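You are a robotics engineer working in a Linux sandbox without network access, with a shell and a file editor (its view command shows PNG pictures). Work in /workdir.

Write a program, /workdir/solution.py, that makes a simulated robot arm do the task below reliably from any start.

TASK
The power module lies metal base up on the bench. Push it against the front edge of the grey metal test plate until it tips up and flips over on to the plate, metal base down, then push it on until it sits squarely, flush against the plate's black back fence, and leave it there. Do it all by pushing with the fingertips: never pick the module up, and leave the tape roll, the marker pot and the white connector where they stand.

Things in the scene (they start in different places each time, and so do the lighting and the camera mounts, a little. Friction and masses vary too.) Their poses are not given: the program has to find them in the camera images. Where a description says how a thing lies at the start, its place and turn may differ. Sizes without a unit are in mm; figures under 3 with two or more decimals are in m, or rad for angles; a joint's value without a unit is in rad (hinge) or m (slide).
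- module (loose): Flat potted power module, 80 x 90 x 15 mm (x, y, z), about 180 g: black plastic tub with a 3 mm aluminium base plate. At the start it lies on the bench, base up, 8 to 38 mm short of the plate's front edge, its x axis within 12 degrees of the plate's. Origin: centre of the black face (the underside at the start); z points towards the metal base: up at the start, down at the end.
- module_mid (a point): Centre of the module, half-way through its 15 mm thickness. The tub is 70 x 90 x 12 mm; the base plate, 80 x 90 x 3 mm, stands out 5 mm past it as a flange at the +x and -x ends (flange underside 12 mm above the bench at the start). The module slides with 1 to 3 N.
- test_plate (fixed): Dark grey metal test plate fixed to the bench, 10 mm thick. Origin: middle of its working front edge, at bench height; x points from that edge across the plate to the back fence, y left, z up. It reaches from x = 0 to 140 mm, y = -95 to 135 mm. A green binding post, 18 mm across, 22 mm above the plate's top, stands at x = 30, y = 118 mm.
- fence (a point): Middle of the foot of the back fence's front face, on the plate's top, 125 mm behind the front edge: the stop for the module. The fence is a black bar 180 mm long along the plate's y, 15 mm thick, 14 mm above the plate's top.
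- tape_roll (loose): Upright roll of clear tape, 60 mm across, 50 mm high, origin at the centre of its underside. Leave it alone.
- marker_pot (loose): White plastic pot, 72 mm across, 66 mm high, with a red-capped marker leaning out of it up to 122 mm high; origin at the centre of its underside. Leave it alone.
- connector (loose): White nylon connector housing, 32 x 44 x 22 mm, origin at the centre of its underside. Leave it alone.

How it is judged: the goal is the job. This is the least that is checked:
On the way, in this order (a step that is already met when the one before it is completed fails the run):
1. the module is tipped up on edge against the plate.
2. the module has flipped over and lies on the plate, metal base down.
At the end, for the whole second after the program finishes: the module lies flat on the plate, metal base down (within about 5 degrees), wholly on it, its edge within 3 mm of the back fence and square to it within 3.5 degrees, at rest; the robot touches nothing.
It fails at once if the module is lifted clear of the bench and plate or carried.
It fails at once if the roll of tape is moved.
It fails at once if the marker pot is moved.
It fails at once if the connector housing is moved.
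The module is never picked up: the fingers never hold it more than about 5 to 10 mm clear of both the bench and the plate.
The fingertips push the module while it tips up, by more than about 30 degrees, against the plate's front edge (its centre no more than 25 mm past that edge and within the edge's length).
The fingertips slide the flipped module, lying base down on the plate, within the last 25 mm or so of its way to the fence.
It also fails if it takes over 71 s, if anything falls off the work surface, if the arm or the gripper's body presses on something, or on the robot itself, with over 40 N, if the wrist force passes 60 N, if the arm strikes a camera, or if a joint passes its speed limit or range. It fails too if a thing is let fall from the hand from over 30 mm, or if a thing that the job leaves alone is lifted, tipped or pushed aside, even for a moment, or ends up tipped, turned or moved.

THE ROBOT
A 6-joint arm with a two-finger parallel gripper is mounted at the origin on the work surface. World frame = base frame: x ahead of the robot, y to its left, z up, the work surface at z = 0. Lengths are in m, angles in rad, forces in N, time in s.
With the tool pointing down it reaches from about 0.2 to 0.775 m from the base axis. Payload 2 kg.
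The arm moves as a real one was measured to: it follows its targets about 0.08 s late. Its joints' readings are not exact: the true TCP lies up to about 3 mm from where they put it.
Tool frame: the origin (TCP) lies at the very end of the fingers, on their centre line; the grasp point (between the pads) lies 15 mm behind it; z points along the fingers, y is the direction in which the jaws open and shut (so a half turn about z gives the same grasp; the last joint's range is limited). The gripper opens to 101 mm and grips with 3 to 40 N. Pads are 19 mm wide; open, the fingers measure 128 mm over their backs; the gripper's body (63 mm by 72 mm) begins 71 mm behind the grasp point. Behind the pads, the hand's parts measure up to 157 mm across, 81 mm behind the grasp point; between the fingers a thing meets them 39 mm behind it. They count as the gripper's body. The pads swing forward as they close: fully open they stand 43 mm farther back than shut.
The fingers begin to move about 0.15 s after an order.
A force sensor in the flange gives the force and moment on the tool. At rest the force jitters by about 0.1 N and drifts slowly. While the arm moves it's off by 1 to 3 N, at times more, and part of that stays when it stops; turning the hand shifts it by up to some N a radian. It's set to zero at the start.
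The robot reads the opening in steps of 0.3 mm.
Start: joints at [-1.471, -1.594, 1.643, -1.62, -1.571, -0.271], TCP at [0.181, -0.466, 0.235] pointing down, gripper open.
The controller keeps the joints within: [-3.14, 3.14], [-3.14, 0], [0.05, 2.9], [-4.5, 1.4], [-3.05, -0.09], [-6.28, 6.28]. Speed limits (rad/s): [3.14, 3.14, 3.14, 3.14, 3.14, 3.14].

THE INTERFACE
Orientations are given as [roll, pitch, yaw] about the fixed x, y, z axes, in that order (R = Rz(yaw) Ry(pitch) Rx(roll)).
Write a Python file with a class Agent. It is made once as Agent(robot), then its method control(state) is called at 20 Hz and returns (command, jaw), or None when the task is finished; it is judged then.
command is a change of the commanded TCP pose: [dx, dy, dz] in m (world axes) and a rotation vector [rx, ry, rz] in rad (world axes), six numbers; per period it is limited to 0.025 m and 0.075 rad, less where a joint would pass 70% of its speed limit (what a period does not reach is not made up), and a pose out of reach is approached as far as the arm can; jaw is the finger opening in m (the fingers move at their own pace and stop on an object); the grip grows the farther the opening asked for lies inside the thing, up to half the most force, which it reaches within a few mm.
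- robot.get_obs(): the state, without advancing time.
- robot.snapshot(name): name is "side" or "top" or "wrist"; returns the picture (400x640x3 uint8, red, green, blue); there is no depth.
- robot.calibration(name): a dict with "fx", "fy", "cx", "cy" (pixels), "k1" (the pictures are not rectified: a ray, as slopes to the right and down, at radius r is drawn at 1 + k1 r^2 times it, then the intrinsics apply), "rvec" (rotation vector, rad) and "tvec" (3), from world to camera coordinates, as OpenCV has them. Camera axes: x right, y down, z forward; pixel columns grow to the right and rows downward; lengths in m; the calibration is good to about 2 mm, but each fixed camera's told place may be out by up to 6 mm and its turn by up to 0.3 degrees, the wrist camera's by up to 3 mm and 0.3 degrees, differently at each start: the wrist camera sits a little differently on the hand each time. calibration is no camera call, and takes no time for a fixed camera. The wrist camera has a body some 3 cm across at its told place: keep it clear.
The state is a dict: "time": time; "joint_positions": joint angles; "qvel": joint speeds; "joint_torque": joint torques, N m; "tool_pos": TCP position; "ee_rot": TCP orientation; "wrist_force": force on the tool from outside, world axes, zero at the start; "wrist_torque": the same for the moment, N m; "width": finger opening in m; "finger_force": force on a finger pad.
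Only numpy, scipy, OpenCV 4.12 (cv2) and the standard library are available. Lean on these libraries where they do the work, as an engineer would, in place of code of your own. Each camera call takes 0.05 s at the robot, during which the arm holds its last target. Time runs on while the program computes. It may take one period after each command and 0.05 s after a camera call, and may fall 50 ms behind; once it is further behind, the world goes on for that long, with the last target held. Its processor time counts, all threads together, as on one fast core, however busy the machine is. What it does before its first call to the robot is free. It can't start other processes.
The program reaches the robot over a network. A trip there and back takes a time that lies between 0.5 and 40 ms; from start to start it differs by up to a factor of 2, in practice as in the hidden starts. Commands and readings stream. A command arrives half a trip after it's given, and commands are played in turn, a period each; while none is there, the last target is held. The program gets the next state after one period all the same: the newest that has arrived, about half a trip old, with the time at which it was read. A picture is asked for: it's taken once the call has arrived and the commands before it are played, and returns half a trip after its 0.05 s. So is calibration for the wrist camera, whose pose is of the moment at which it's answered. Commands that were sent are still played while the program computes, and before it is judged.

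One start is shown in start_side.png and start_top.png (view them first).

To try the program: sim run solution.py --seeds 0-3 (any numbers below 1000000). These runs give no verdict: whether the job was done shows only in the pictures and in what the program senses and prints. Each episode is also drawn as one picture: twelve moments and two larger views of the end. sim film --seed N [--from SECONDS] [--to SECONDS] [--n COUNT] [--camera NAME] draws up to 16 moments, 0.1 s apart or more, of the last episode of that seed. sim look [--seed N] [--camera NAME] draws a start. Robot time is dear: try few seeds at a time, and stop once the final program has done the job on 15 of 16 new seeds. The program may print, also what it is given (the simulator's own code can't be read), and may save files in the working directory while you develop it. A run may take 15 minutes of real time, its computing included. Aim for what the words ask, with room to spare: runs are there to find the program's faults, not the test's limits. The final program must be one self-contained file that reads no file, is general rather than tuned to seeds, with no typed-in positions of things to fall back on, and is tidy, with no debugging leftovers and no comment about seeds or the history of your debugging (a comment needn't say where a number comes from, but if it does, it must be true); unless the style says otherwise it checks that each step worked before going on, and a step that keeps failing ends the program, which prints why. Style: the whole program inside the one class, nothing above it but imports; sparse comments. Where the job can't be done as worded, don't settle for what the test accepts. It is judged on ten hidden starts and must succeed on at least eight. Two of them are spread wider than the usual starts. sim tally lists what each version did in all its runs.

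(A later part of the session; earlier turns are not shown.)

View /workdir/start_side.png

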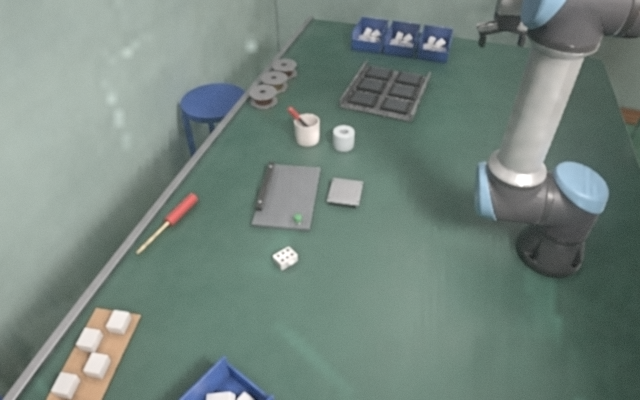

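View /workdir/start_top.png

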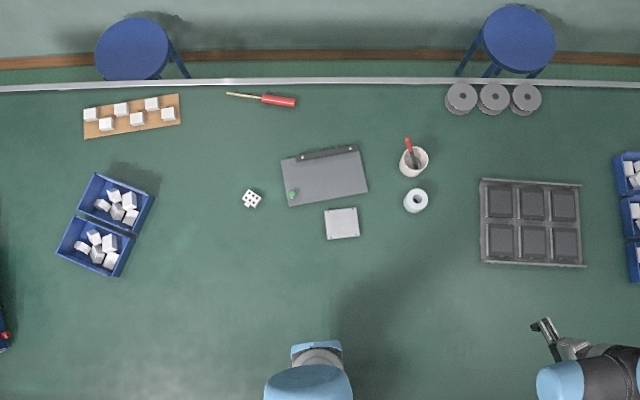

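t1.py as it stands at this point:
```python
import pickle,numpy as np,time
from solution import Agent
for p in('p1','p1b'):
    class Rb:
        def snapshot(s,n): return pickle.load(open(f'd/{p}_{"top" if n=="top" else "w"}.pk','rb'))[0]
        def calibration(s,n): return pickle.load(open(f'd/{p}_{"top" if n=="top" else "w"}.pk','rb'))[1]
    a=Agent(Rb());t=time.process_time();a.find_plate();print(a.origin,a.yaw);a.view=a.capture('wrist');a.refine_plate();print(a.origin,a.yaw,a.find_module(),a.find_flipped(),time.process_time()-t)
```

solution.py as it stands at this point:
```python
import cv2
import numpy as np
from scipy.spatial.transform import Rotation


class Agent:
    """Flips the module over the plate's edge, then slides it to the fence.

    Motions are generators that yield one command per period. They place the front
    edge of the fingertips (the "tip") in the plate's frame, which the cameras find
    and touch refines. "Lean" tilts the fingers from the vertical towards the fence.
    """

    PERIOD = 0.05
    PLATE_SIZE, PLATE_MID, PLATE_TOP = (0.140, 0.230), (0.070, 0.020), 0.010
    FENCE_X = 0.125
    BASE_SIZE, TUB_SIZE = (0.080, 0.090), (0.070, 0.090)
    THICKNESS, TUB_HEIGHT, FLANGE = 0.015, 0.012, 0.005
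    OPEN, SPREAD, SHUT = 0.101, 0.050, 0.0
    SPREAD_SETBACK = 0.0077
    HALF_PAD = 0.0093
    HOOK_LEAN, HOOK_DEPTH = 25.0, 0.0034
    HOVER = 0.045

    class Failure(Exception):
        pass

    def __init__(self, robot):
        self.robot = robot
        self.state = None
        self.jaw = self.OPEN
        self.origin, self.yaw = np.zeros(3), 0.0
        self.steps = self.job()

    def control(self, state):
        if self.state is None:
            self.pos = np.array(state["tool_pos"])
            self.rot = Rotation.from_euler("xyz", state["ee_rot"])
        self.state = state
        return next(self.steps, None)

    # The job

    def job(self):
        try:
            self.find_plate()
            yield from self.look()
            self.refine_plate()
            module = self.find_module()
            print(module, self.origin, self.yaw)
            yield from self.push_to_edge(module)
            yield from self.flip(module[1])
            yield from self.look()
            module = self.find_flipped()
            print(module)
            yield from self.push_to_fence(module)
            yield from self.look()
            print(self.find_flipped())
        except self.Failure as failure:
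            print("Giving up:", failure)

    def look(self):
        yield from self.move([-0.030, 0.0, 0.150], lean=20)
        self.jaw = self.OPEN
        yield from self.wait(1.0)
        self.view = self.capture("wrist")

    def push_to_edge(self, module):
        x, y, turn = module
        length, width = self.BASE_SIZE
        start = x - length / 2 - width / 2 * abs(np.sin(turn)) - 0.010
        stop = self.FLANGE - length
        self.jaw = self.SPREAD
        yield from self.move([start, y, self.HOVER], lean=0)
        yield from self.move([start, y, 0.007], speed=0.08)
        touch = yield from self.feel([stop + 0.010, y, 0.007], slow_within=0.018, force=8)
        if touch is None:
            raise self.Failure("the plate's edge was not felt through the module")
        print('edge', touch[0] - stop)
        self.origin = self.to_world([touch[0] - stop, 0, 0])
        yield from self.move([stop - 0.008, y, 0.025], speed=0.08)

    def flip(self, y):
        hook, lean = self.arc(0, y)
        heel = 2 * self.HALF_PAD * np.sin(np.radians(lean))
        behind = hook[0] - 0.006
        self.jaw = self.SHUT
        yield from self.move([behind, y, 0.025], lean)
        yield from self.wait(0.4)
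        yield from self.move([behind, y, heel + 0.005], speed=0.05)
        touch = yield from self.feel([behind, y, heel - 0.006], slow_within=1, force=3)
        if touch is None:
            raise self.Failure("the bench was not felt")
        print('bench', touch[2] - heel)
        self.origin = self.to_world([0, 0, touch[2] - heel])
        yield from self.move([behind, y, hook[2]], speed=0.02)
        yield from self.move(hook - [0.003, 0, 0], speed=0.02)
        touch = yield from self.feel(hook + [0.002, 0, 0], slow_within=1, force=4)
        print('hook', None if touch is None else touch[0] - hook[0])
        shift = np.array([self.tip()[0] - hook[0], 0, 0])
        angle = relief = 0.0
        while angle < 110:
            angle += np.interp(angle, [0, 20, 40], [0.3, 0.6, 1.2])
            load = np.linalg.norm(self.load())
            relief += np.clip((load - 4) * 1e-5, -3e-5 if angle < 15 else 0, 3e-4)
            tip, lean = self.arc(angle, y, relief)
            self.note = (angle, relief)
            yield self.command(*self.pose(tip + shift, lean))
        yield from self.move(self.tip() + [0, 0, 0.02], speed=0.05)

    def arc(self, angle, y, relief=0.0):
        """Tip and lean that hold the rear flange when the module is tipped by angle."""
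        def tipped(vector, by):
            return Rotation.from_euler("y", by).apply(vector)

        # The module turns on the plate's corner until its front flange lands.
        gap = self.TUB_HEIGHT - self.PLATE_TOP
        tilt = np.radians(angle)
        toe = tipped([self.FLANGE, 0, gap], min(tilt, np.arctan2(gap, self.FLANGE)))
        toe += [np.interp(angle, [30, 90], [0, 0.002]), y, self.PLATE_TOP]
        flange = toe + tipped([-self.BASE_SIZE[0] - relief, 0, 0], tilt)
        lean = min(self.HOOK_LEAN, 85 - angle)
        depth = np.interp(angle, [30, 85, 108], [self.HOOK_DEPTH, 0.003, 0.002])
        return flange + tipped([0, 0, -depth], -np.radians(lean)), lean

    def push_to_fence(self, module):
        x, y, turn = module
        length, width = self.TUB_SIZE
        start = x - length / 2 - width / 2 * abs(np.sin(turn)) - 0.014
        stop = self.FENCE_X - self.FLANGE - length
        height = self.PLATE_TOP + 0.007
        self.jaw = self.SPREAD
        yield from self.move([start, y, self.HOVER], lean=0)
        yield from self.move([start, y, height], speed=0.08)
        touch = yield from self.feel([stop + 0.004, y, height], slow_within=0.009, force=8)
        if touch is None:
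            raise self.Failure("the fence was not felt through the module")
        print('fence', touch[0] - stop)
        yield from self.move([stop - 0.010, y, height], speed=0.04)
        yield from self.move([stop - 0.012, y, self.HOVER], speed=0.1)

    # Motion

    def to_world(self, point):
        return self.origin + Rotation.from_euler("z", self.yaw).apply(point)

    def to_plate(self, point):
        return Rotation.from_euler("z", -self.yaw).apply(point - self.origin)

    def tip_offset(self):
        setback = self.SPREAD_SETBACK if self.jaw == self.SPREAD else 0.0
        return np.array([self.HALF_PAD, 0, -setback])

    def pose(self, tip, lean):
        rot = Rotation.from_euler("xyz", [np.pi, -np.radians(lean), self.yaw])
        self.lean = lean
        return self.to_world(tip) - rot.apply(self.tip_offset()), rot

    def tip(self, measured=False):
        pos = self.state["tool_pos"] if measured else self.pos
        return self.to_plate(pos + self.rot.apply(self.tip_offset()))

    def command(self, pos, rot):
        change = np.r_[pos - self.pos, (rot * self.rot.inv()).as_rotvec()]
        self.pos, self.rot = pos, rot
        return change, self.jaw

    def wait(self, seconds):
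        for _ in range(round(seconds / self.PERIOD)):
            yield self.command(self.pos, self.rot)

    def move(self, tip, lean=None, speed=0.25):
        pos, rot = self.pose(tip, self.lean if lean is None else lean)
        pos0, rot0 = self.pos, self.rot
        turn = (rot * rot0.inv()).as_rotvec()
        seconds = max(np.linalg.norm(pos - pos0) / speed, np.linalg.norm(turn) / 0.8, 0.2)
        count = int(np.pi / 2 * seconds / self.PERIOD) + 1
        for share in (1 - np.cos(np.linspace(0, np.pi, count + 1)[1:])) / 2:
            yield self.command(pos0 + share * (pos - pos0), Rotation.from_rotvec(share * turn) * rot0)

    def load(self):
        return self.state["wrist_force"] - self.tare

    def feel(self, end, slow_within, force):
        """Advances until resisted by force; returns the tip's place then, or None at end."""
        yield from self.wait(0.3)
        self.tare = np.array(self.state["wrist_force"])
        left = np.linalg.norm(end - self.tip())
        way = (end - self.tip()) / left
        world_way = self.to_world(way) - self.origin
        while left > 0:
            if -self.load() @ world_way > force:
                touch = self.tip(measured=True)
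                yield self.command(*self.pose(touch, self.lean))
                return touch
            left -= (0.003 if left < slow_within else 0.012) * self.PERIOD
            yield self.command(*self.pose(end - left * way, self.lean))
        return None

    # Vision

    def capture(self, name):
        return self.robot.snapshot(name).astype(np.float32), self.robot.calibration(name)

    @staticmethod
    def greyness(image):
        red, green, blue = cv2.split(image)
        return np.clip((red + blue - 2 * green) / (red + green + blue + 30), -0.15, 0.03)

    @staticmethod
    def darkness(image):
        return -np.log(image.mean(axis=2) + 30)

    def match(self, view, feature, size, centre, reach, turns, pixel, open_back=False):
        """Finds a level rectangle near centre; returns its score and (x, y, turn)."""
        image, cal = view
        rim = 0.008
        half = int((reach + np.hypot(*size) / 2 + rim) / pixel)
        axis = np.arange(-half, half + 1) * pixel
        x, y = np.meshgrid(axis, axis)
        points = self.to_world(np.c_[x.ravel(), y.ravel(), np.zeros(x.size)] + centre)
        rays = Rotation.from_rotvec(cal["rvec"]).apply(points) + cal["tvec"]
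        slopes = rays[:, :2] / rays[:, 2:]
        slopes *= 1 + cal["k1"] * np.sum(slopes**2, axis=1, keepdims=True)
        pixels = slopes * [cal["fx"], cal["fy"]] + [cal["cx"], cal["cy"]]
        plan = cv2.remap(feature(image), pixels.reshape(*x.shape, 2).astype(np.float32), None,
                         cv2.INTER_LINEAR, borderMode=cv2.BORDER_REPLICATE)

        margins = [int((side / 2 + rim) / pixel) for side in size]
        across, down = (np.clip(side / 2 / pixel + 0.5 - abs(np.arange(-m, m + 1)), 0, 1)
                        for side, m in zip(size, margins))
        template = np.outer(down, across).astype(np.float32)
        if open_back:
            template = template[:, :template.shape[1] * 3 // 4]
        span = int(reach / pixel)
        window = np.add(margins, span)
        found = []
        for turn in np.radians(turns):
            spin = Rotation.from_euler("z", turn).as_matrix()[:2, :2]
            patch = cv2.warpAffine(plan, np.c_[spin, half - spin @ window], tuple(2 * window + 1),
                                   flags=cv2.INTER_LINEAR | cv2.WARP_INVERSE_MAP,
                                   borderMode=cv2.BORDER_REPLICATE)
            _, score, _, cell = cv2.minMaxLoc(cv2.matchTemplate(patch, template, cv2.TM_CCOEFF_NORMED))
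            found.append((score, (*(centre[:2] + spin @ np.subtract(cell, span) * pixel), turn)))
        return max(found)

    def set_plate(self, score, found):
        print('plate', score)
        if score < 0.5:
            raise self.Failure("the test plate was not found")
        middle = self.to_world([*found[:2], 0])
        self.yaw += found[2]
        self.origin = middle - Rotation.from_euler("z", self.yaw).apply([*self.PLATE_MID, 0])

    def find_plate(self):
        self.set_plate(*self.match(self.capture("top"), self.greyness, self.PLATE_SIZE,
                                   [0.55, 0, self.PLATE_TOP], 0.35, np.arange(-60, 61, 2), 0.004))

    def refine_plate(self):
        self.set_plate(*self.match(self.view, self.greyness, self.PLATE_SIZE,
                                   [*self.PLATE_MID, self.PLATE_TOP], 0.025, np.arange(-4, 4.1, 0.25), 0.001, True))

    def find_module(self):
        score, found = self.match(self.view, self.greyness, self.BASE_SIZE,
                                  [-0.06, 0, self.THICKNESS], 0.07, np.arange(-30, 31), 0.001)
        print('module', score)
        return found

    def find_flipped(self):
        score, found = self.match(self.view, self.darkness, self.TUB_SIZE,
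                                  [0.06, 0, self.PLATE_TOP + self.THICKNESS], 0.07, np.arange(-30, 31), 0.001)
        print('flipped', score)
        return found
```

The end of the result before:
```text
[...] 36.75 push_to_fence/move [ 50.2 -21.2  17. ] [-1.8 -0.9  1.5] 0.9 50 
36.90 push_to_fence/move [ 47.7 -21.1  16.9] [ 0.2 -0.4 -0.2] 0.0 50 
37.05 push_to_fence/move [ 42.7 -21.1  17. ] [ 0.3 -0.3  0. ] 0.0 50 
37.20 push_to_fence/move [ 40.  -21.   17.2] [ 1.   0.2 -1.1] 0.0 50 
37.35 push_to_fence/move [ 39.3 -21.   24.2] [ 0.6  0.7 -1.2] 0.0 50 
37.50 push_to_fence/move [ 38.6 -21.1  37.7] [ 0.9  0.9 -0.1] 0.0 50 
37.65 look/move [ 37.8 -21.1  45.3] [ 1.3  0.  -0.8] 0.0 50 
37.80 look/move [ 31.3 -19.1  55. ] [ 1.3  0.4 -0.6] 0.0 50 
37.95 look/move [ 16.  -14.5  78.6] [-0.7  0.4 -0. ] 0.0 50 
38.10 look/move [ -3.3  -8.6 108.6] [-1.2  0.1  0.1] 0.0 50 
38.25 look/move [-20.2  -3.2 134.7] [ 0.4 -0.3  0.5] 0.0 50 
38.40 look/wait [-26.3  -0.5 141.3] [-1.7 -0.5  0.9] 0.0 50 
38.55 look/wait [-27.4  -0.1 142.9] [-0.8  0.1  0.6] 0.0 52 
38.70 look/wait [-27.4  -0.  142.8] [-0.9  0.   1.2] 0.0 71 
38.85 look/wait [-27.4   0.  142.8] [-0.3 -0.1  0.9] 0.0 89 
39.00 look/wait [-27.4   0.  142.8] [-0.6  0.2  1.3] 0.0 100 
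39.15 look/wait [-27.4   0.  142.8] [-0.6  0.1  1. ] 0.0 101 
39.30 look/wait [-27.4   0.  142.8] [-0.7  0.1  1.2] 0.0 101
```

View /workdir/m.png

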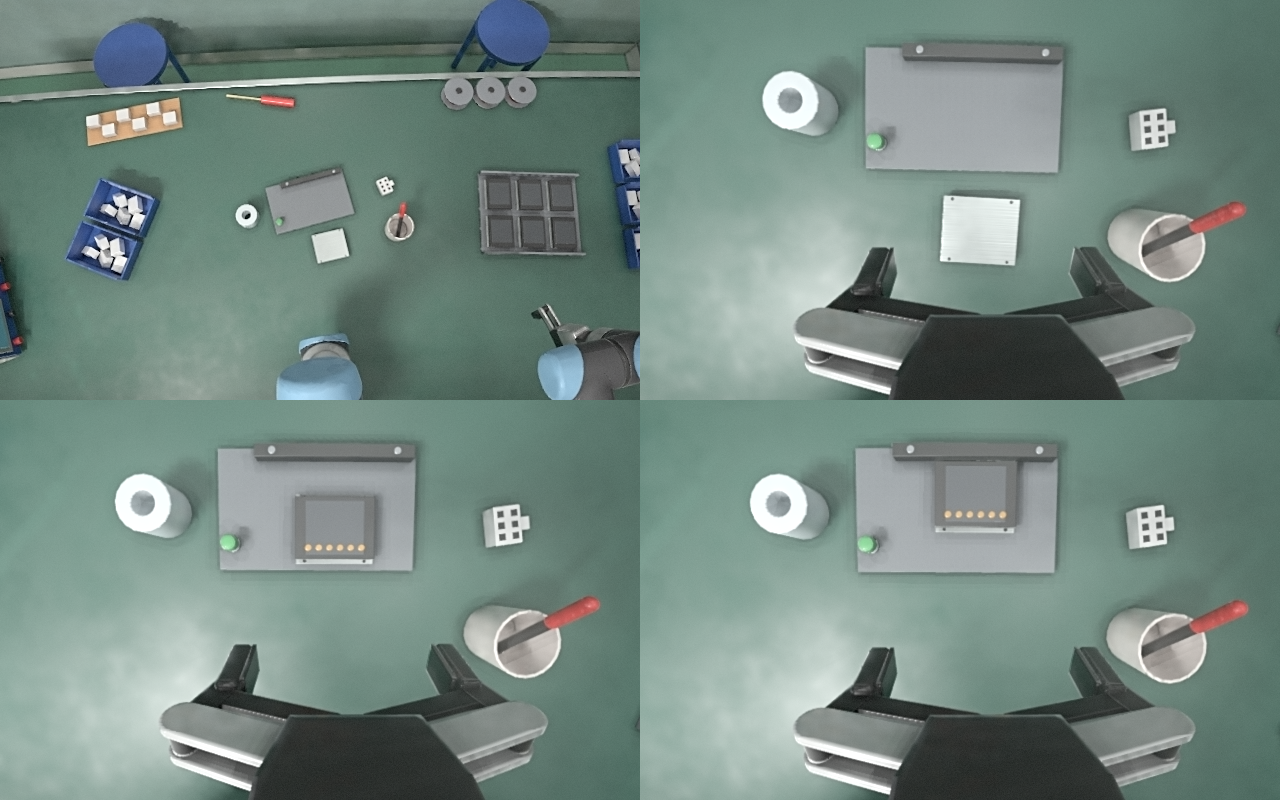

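```bash
cd /workdir; cat > t2.py <<'E'
import pickle,sys,numpy as np,cv2
from scipy.spatial.transform import Rotation as R
L,V=pickle.load(open(f'd/r_{sys.argv[1]}.pk','rb'));O=[]
for n,im,c,o,yaw,t in V[2:4]:
    X,Y=np.meshgrid(np.arange(-.01,.15,.00025),np.arange(-.08,.08,.00025))
    P=R.from_euler('z',yaw).apply(np.stack([X,Y,0*X+.025],-1).reshape(-1,3))+o
    uv=cv2.projectPoints(P,np.array(c['rvec']),np.array(c['tvec']),np.array([[c['fx'],0,c['cx']],[0,c['fy'],c['cy']],[0,0,1]]),np.array([c['k1'],0,0,0]))[0].reshape(X.shape+(2,)).astype('f4')
    O.append(cv2.remap(im,uv,None,cv2.INTER_CUBIC)[...,::-1])
print(O[0][320,::8,::-1].tolist())
cv2.imwrite('m.png',np.hstack(O))
E
python3 t2.py 76960
```

View /workdir/m.png

```text
[[126, 150, 141], [124, 148, 139], [119, 142, 134], [108, 127, 120], [119, 134, 130], [155, 164, 163], [153, 160, 161], [147, 154, 154], [192, 199, 199], [209, 216, 215], [206, 212, 210], [124, 128, 127], [124, 127, 127], [130, 134, 135], [145, 149, 149], [144, 145, 144], [146, 144, 137], [146, 142, 132], [147, 144, 136], [144, 144, 142], [144, 148, 149], [143, 147, 149], [142, 147, 150], [143, 148, 150], [142, 147, 149], [142, 147, 149], [143, 148, 150], [141, 147, 149], [143, 148, 150], [143, 148, 150], [140, 146, 148], [140, 146, 148], [142, 148, 150], [140, 144, 147], [142, 147, 149], [140, 145, 148], [138, 143, 146], [140, 145, 147], [138, 143, 146], [140, 145, 148], [139, 144, 146], [139, 144, 148], [143, 147, 150], [132, 136, 138], [121, 123, 124], [117, 120, 120], [124, 128, 128], [135, 140, 140], [141, 147, 149], [149, 154, 157], [151, 156, 159], [154, 159, 162], [161, 166, 169], [161, 166, 169], [163, 169, 172], [164, 170, 173], [165, 171, 174], [161, 167, 169], [158, 164, 167], [157, 163, 166], [149, 156, 157], [145, 150, 152], [140, 146, 148], [137, 143, 145], [131, 136, 137], [84, 89, 89], [85, 89, 89], [97, 100, 100], [126, 129, 128], [118, 121, 119], [121, 124, 123], [119, 123, 121], [120, 123, 121], [117, 122, 120], [112,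 121, 118], [93, 110, 104], [97, 119, 111], [109, 133, 124], [111, 138, 128], [111, 139, 128]]
```

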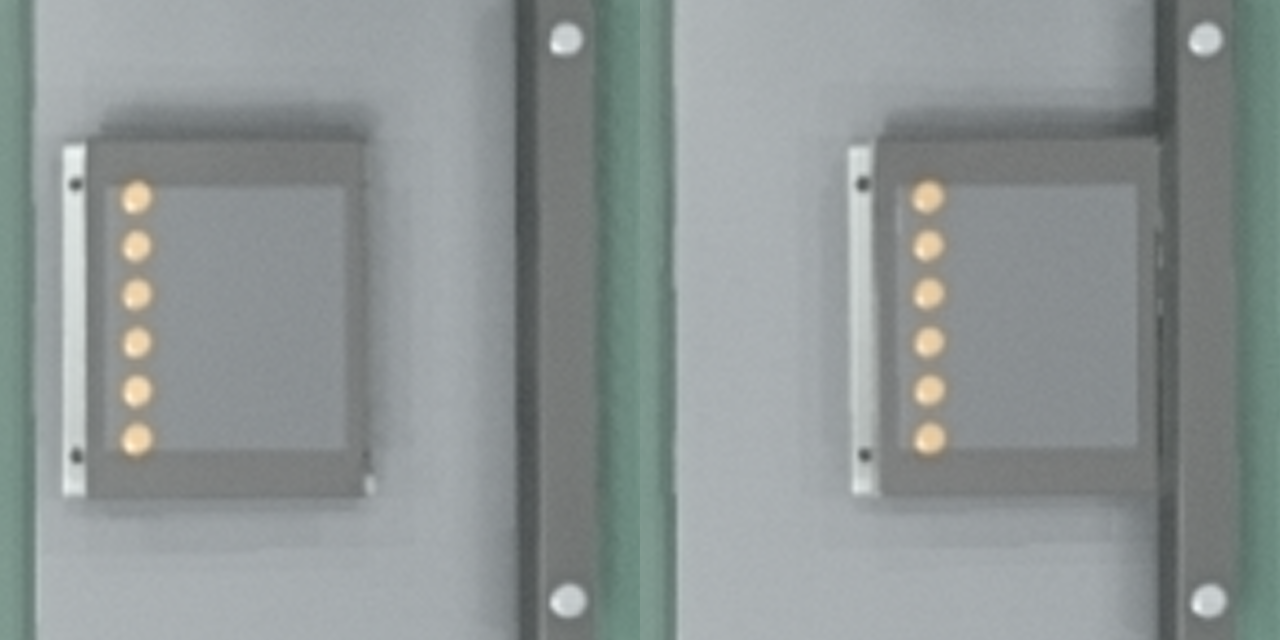

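```bash
cd /workdir; cat > solution.py <<'E'
import cv2
import numpy as np
from scipy.spatial.transform import Rotation


class Agent:
    """Flips the module over the plate's edge, then slides it to the fence.

    Motions are generators that yield one command per period. They place the front
    edge of the fingertips (the "tip") in the plate's frame, which the cameras find
    and touch refines. "Lean" tilts the fingers from the vertical towards the fence.
    Lengths are in m, leans and tipping angles in degrees.
    """

    PERIOD = 0.05
    PLATE_SIZE, PLATE_MID, PLATE_TOP = (0.140, 0.230), (0.070, 0.020), 0.010
    FENCE_X = 0.125
    BASE_SIZE, BASE_THICKNESS, FLANGE = (0.080, 0.090), 0.003, 0.005
    THICKNESS, TUB_HEIGHT = 0.015, 0.012
    TERMINAL_X, TERMINAL_PITCH, TERMINAL_RADIUS = -0.023, 0.012, 0.0038
    OPEN, SPREAD, SHUT = 0.101, 0.050, 0.0
    SPREAD_SETBACK, HALF_PAD = 0.0077, 0.0093
    HOOK_LEAN, HOVER = 25.0, 0.045
    TRIES, LAST_FLIP_START, LAST_PUSH_START = 3, 36.0, 59.0

    class Failure(Exception):
        """The job cannot go on."""

    class Miss(Exception):
        """A step did not work, and may be tried again."""

    def __init__(self, robot):
        self.robot = robot
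        self.state = self.pos = self.rot = None
        self.jaw, self.lean = self.OPEN, 0.0
        self.origin, self.yaw = np.zeros(3), 0.0
        self.felt_offset = np.zeros(3)
        self.steps = self.job()

    def control(self, state):
        if self.state is None:
            self.pos = np.array(state["tool_pos"])
            self.rot = Rotation.from_euler("xyz", state["ee_rot"])
        self.state = state
        return next(self.steps, None)

    # The job

    def job(self):
        try:
            self.find_plate(self.capture("top"))
            view = yield from self.look()
            self.refine_plate(view)
            view = yield from self.repeat(self.flip, self.find_flipped, view, self.LAST_FLIP_START)
            yield from self.repeat(self.push_to_fence, self.is_seated, view, self.LAST_PUSH_START)
            print("Done: the module lies base down against the fence.")
        except self.Failure as failure:
            print("Giving up:", failure)

    def repeat(self, step, worked, view, latest_start):
        """Tries a step until both touch and a fresh look say that it worked."""
        reason = "no time left"
        for _ in range(self.TRIES):
            if self.state["time"] > latest_start:
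                break
            try:
                yield from step(view)
                reason = None
            except self.Miss as miss:
                reason = str(miss)
                yield from self.withdraw()
            view = yield from self.look()
            if reason is None and worked(view):
                return view
            reason = reason or "the module is not where it should be"
            print(f"{step.__name__} did not work: {reason}")
        raise self.Failure(f"{step.__name__} could not be completed ({reason})")

    def look(self):
        yield from self.move([-0.030, 0.0, 0.150], lean=20)
        self.jaw = self.OPEN
        yield from self.wait(0.2)
        for _ in range(20):
            if self.state["width"] < 0.095:
                yield from self.wait(self.PERIOD)
        return self.capture("wrist")

    def withdraw(self):
        yield from self.move(self.tip() + [-0.008, 0, 0.001], speed=0.04)
        x, y, z = self.tip()
        yield from self.move([x - 0.002, y, max(z, 0.030)], speed=0.1)

    def slide(self, module, face, stop, height):
        """Pushes a face of the module, with fingers spread to square it, until it stops.

        face is its x on the module; returns how far beyond stop it came to rest.
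        """
        x, y, turn = module
        start = x - self.BASE_SIZE[0] / 2 - self.BASE_SIZE[1] / 2 * abs(np.sin(turn)) - 0.009
        self.jaw = self.SPREAD
        yield from self.wait(0.4)
        yield from self.move([start, y, self.HOVER], lean=0)
        yield from self.move([start, y, height], speed=0.08)
        # Rising a little keeps the pads' friction from pressing the module down.
        touch = yield from self.feel([stop + 0.009, y, height + 0.0007], slow_within=0.016, force=8)
        if touch is None:
            raise self.Miss("the module met no stop")
        return touch[0] - stop

    def flip(self, view):
        module = self.find_unflipped(view)
        if module is None:
            raise self.Failure("the module is not lying in front of the plate")
        beyond = yield from self.slide(module, 0, self.FLANGE - self.BASE_SIZE[0], 0.007)
        print('edge', module, beyond)
        if beyond < -0.008:
            raise self.Miss("the module stuck short of the plate")
        self.felt_offset[0] += beyond
        yield from self.withdraw()
        yield from self.hook(module[1])
        yield from self.tip_over(module[1])

    def hook(self, y):
        """Feels for the bench, then sets the leaning fingertips under the rear flange."""
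        hook, lean = self.arc(0, y)
        heel = 2 * self.HALF_PAD * np.sin(np.radians(lean))
        behind = hook[0] - 0.007
        self.jaw = self.SHUT
        yield from self.move([behind, y, 0.028], lean)
        yield from self.move([behind, y, heel + 0.005], speed=0.05)
        touch = yield from self.feel([behind, y, heel - 0.006], slow_within=np.inf, force=2)
        if touch is None:
            raise self.Miss("the bench was not felt")
        print('bench', touch[2] - heel)
        self.felt_offset[2] += touch[2] - heel
        yield from self.move([behind, y, hook[2]], speed=0.02)
        yield from self.move(hook - [0.003, 0, 0], speed=0.02)
        yield from self.feel(hook + [0.002, 0, 0], slow_within=np.inf, force=3)
        print('hook', self.tip()[0] - hook[0])

    def tip_over(self, y):
        """Follows the flange over the top, pressing lightly at first and yielding to a jam."""
        shift = self.tip() - self.arc(0, y)[0]
        angle = relief = 0.0
        unloaded = 0
        while angle < 114:
            angle += np.interp(angle, [0, 20, 40], [0.3, 0.6, 1.2])
            load = self.pad_load()
            unloaded = unloaded + 1 if load < 0.05 and 10 < angle < 60 else 0
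            if unloaded > 5:
                raise self.Miss("the module slipped off the fingertips")
            relief += np.clip((load - 3) * 1e-5, -3e-5 if angle < 15 else 0, 3e-4)
            if angle > 30 and relief < 0:
                relief *= 0.95
            tip, lean = self.arc(angle, y, relief)
            self.note = (angle, relief)
            yield self.command(*self.pose(tip + shift, lean))
        yield from self.move(self.tip() + [0, 0, 0.020], speed=0.08)

    def arc(self, angle, y, relief=0.0):
        """Tip and lean that hold the rear flange when the module is tipped by angle."""
        def tipped(vector, degrees):
            return Rotation.from_euler("y", degrees, degrees=True).apply(vector)

        # The module turns on the plate's corner until its front flange lands, then on
        # that flange's lower edge, and past the upright on its upper edge.
        gap = self.TUB_HEIGHT - self.PLATE_TOP
        toe = tipped([self.FLANGE, 0, gap], min(angle, np.degrees(np.arctan2(gap, self.FLANGE))))
        toe += [np.interp(angle, [30, 90], [0, 0.002]), y, self.PLATE_TOP]
        toe[2] += self.BASE_THICKNESS * max(0.0, -np.cos(np.radians(angle)))
        flange = toe + tipped([-self.BASE_SIZE[0] - relief, 0, 0], angle)
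        lean = min(self.HOOK_LEAN, 85 - angle)
        overlap = np.interp(angle, [30, 90, 114], [0.0034, 0.003, 0.0012])
        return flange + tipped([0, 0, -overlap], -lean), lean

    def push_to_fence(self, view):
        module = self.find_flipped(view)
        if module is None:
            raise self.Failure("the module is no longer seen base down")
        stop = self.FENCE_X - self.BASE_SIZE[0] + self.FLANGE
        beyond = yield from self.slide(module, 0, stop, self.PLATE_TOP + 0.007)
        print('fence', module, beyond)
        if beyond < -0.002:
            raise self.Miss("the module stuck short of the fence")
        yield from self.withdraw()

    def is_seated(self, view):
        module = self.find_flipped(view)
        if module is None:
            return False
        x, y, turn = module
        gap = self.FENCE_X - x - self.BASE_SIZE[0] / 2
        margin = (self.PLATE_SIZE[1] - self.BASE_SIZE[1]) / 2 - abs(y - self.PLATE_MID[1])
        print('seated', gap, y, np.degrees(turn))
        return abs(gap) < 0.004 and margin > 0 and abs(turn) < np.radians(2.5)

    # Motion

    def to_world(self, point):
        return self.origin + Rotation.from_euler("z", self.yaw).apply(point)

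    def tip_in_tool(self):
        setback = self.SPREAD_SETBACK if self.jaw == self.SPREAD else 0.0
        return np.array([self.HALF_PAD, 0, -setback])

    def pose(self, tip, lean):
        self.lean = lean
        rot = Rotation.from_euler("xyz", [np.pi, -np.radians(lean), self.yaw])
        return self.to_world(tip + self.felt_offset) - rot.apply(self.tip_in_tool()), rot

    def tip(self, measured=False):
        pos = self.state["tool_pos"] if measured else self.pos
        world = pos + self.rot.apply(self.tip_in_tool())
        return Rotation.from_euler("z", -self.yaw).apply(world - self.origin) - self.felt_offset

    def command(self, pos, rot):
        change = np.r_[pos - self.pos, (rot * self.rot.inv()).as_rotvec()]
        self.pos, self.rot = pos, rot
        return change, self.jaw

    def wait(self, seconds):
        for _ in range(round(seconds / self.PERIOD)):
            yield self.command(self.pos, self.rot)

    def move(self, tip, lean=None, speed=0.25):
        pos, rot = self.pose(tip, self.lean if lean is None else lean)
        pos0, rot0 = self.pos, self.rot
        turn = (rot * rot0.inv()).as_rotvec()
        seconds = max(np.linalg.norm(pos - pos0) / speed, np.linalg.norm(turn) / 0.8, 0.2)
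        count = int(np.pi / 2 * seconds / self.PERIOD) + 1
        for share in (1 - np.cos(np.linspace(0, np.pi, count + 1)[1:])) / 2:
            yield self.command(pos0 + share * (pos - pos0), Rotation.from_rotvec(share * turn) * rot0)

    def pad_load(self):
        return 2 * self.state["finger_force"]

    def feel(self, end, slow_within, force):
        """Advances until resisted by force; returns the tip's place then, or None at end."""
        yield from self.wait(0.2)
        tare = np.array(self.state["wrist_force"])
        left = np.linalg.norm(end - self.tip())
        way = (end - self.tip()) / left
        while left > 0:
            wrist_load = np.linalg.norm(self.state["wrist_force"] - tare)
            if self.pad_load() > force or wrist_load > force + 10:
                touch = self.tip(measured=True)
                yield self.command(*self.pose(touch, self.lean))
                return touch
            left -= (0.003 if left < slow_within else 0.012) * self.PERIOD
            yield self.command(*self.pose(end - left * way, self.lean))
        return None

    # Vision

    def capture(self, name):
        return self.robot.snapshot(name).astype(np.float32), self.robot.calibration(name)

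    @staticmethod
    def greyness(image):
        red, green, blue = cv2.split(image)
        return np.clip((red + blue - 2 * green) / (red + green + blue + 30), -0.15, 0.03)

    @staticmethod
    def brassiness(image):
        red, _, blue = cv2.split(image)
        return red - blue

    @staticmethod
    def rectangle(size):
        return lambda x, y: np.maximum(abs(x) - size[0] / 2, abs(y) - size[1] / 2)

    def terminals(self, x, y):
        places = (np.arange(6) - 2.5) * self.TERMINAL_PITCH
        return np.min([np.hypot(x - self.TERMINAL_X, y - at) for at in places], axis=0) - self.TERMINAL_RADIUS

    def plan_view(self, view, feature, centre, half, pixel):
        """The feature on the level plane through centre, in the plate's axes."""
        image, cal = view
        x, y = np.mgrid[-half:half + 1, -half:half + 1][::-1] * pixel
        points = self.to_world(np.c_[x.ravel(), y.ravel(), np.zeros(x.size)] + centre)
        rays = Rotation.from_rotvec(cal["rvec"]).apply(points) + cal["tvec"]
        slopes = rays[:, :2] / rays[:, 2:]
        slopes *= 1 + cal["k1"] * np.sum(slopes**2, axis=1, keepdims=True)
        pixels = slopes * [cal["fx"], cal["fy"]] + [cal["cx"], cal["cy"]]
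        return cv2.remap(feature(image), pixels.reshape(*x.shape, 2).astype(np.float32), None,
                         cv2.INTER_LINEAR, borderMode=cv2.BORDER_REPLICATE)

    def match(self, view, feature, shape, box, centre, reach, turns, pixel=0.001):
        """Finds a shape (a signed distance, compared within box) within reach of centre.

        Returns (x, y, turn) in the plate's frame, or None if nothing fits.
        """
        low, high = np.round(np.divide(box, pixel)).astype(int)
        y, x = np.mgrid[low[1]:high[1] + 1, low[0]:high[0] + 1] * pixel
        template = np.clip(0.5 - shape(x, y) / pixel, 0, 1).astype(np.float32)
        span = round(reach / pixel)
        half = int(np.hypot(*(np.maximum(-low, high) + span))) + 1
        plan = self.plan_view(view, feature, centre, half, pixel)
        found = []
        for turn in np.radians(turns):
            spin = Rotation.from_euler("z", turn).as_matrix()[:2, :2]
            patch = cv2.warpAffine(plan, np.c_[spin, half + spin @ (low - span)],
                                   tuple(high - low + 2 * span + 1),
                                   flags=cv2.INTER_LINEAR | cv2.WARP_INVERSE_MAP)
            _, score, _, cell = cv2.minMaxLoc(cv2.matchTemplate(patch, template, cv2.TM_CCOEFF_NORMED))
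            found.append((score, (*(centre[:2] + spin @ np.subtract(cell, span) * pixel), turn)))
        score, place = max(found)
        print('score %.2f' % score)
        return place if score > 0.55 else None

    def set_plate(self, place):
        if place is None:
            raise self.Failure("the test plate was not found")
        middle = self.to_world([*place[:2], 0])
        self.yaw += place[2]
        self.origin = middle - Rotation.from_euler("z", self.yaw).apply([*self.PLATE_MID, 0])

    def find_plate(self, view):
        corner = np.divide(self.PLATE_SIZE, 2) + 0.008
        workspace_middle = [0.55, 0, self.PLATE_TOP]
        self.set_plate(self.match(view, self.greyness, self.rectangle(self.PLATE_SIZE), [-corner, corner],
                                  workspace_middle, 0.35, np.arange(-60, 61, 2), pixel=0.004))

    def refine_plate(self, view):
        # The back edge is left out, as the fence hides it.
        corner = np.divide(self.PLATE_SIZE, 2) + 0.008
        self.set_plate(self.match(view, self.greyness, self.rectangle(self.PLATE_SIZE),
                                  [-corner, corner * [0.5, 1]], [*self.PLATE_MID, self.PLATE_TOP],
                                  0.025, np.arange(-4, 4.1, 0.25)))
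        print('plate', self.origin, self.yaw)

    def find_unflipped(self, view):
        corner = np.divide(self.BASE_SIZE, 2) + 0.008
        return self.match(view, self.greyness, self.rectangle(self.BASE_SIZE), [-corner, corner],
                          [-0.07, 0, self.THICKNESS], 0.06, np.arange(-30, 31))

    def find_flipped(self, view):
        """Finds the module by its row of brass terminals, which show only when it is base down."""
        box = [[self.TERMINAL_X - 0.010, -0.044], [self.TERMINAL_X + 0.010, 0.044]]
        return self.match(view, self.brassiness, self.terminals, box,
                          [0.06, 0, self.PLATE_TOP + self.THICKNESS], 0.06, np.arange(-30, 30.1, 0.5))
E
sed -i 's/def slide(self, module, face, stop, height)/def slide(self, module, stop, height)/; s/self.slide(module, 0, /self.slide(module, /' solution.py
python3 - <<'E'
s=open('/workdir/solution.py').read()
s=s.replace('''        """Pushes a face of the module, with fingers spread to square it, until it stops.

        face is its x on the module; returns how far beyond stop it came to rest.
''','''        """Pushes the module, with the fingers spread to square it, until it goes no farther.

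        Returns how far the tip then is beyond the x at which it was expected to stop.
''')
open('/workdir/solution.py','w').write(s)
E
cat > t1.py <<'E'
import pickle,numpy as np,sys
from solution import Agent
L,V=pickle.load(open(f'd/r_{sys.argv[1]}.pk','rb'))
v=[(x[1].astype('f4'),x[2]) for x in V]
a=Agent(None);a.find_plate(v[0]);a.refine_plate(v[1])
for w in v[1:]: print(a.find_unflipped(w),a.find_flipped(w),a.is_seated(w))
E
python3 t1.py 76960
```

```text
score 0.88
score 0.78
plate [0.49781883 0.00890148 0.        ] 0.22689280275926285
score 0.96
score 0.30
score 0.30
(np.float64(-0.07106918982042411), np.float64(-0.0019638821573356906), np.float64(-0.03490658503988659)) None False
score 0.31
score 0.89
score 0.89
seated 0.03600830768920426 -0.0009039700325820579 -0.5
None (np.float64(0.04899169231079574), np.float64(-0.0009039700325820579), np.float64(-0.008726646259971648)) False
score 0.30
score 0.89
score 0.89
seated -0.001999999999999995 -0.001 0.0
None (np.float64(0.087), np.float64(-0.001), np.float64(0.0)) True
```

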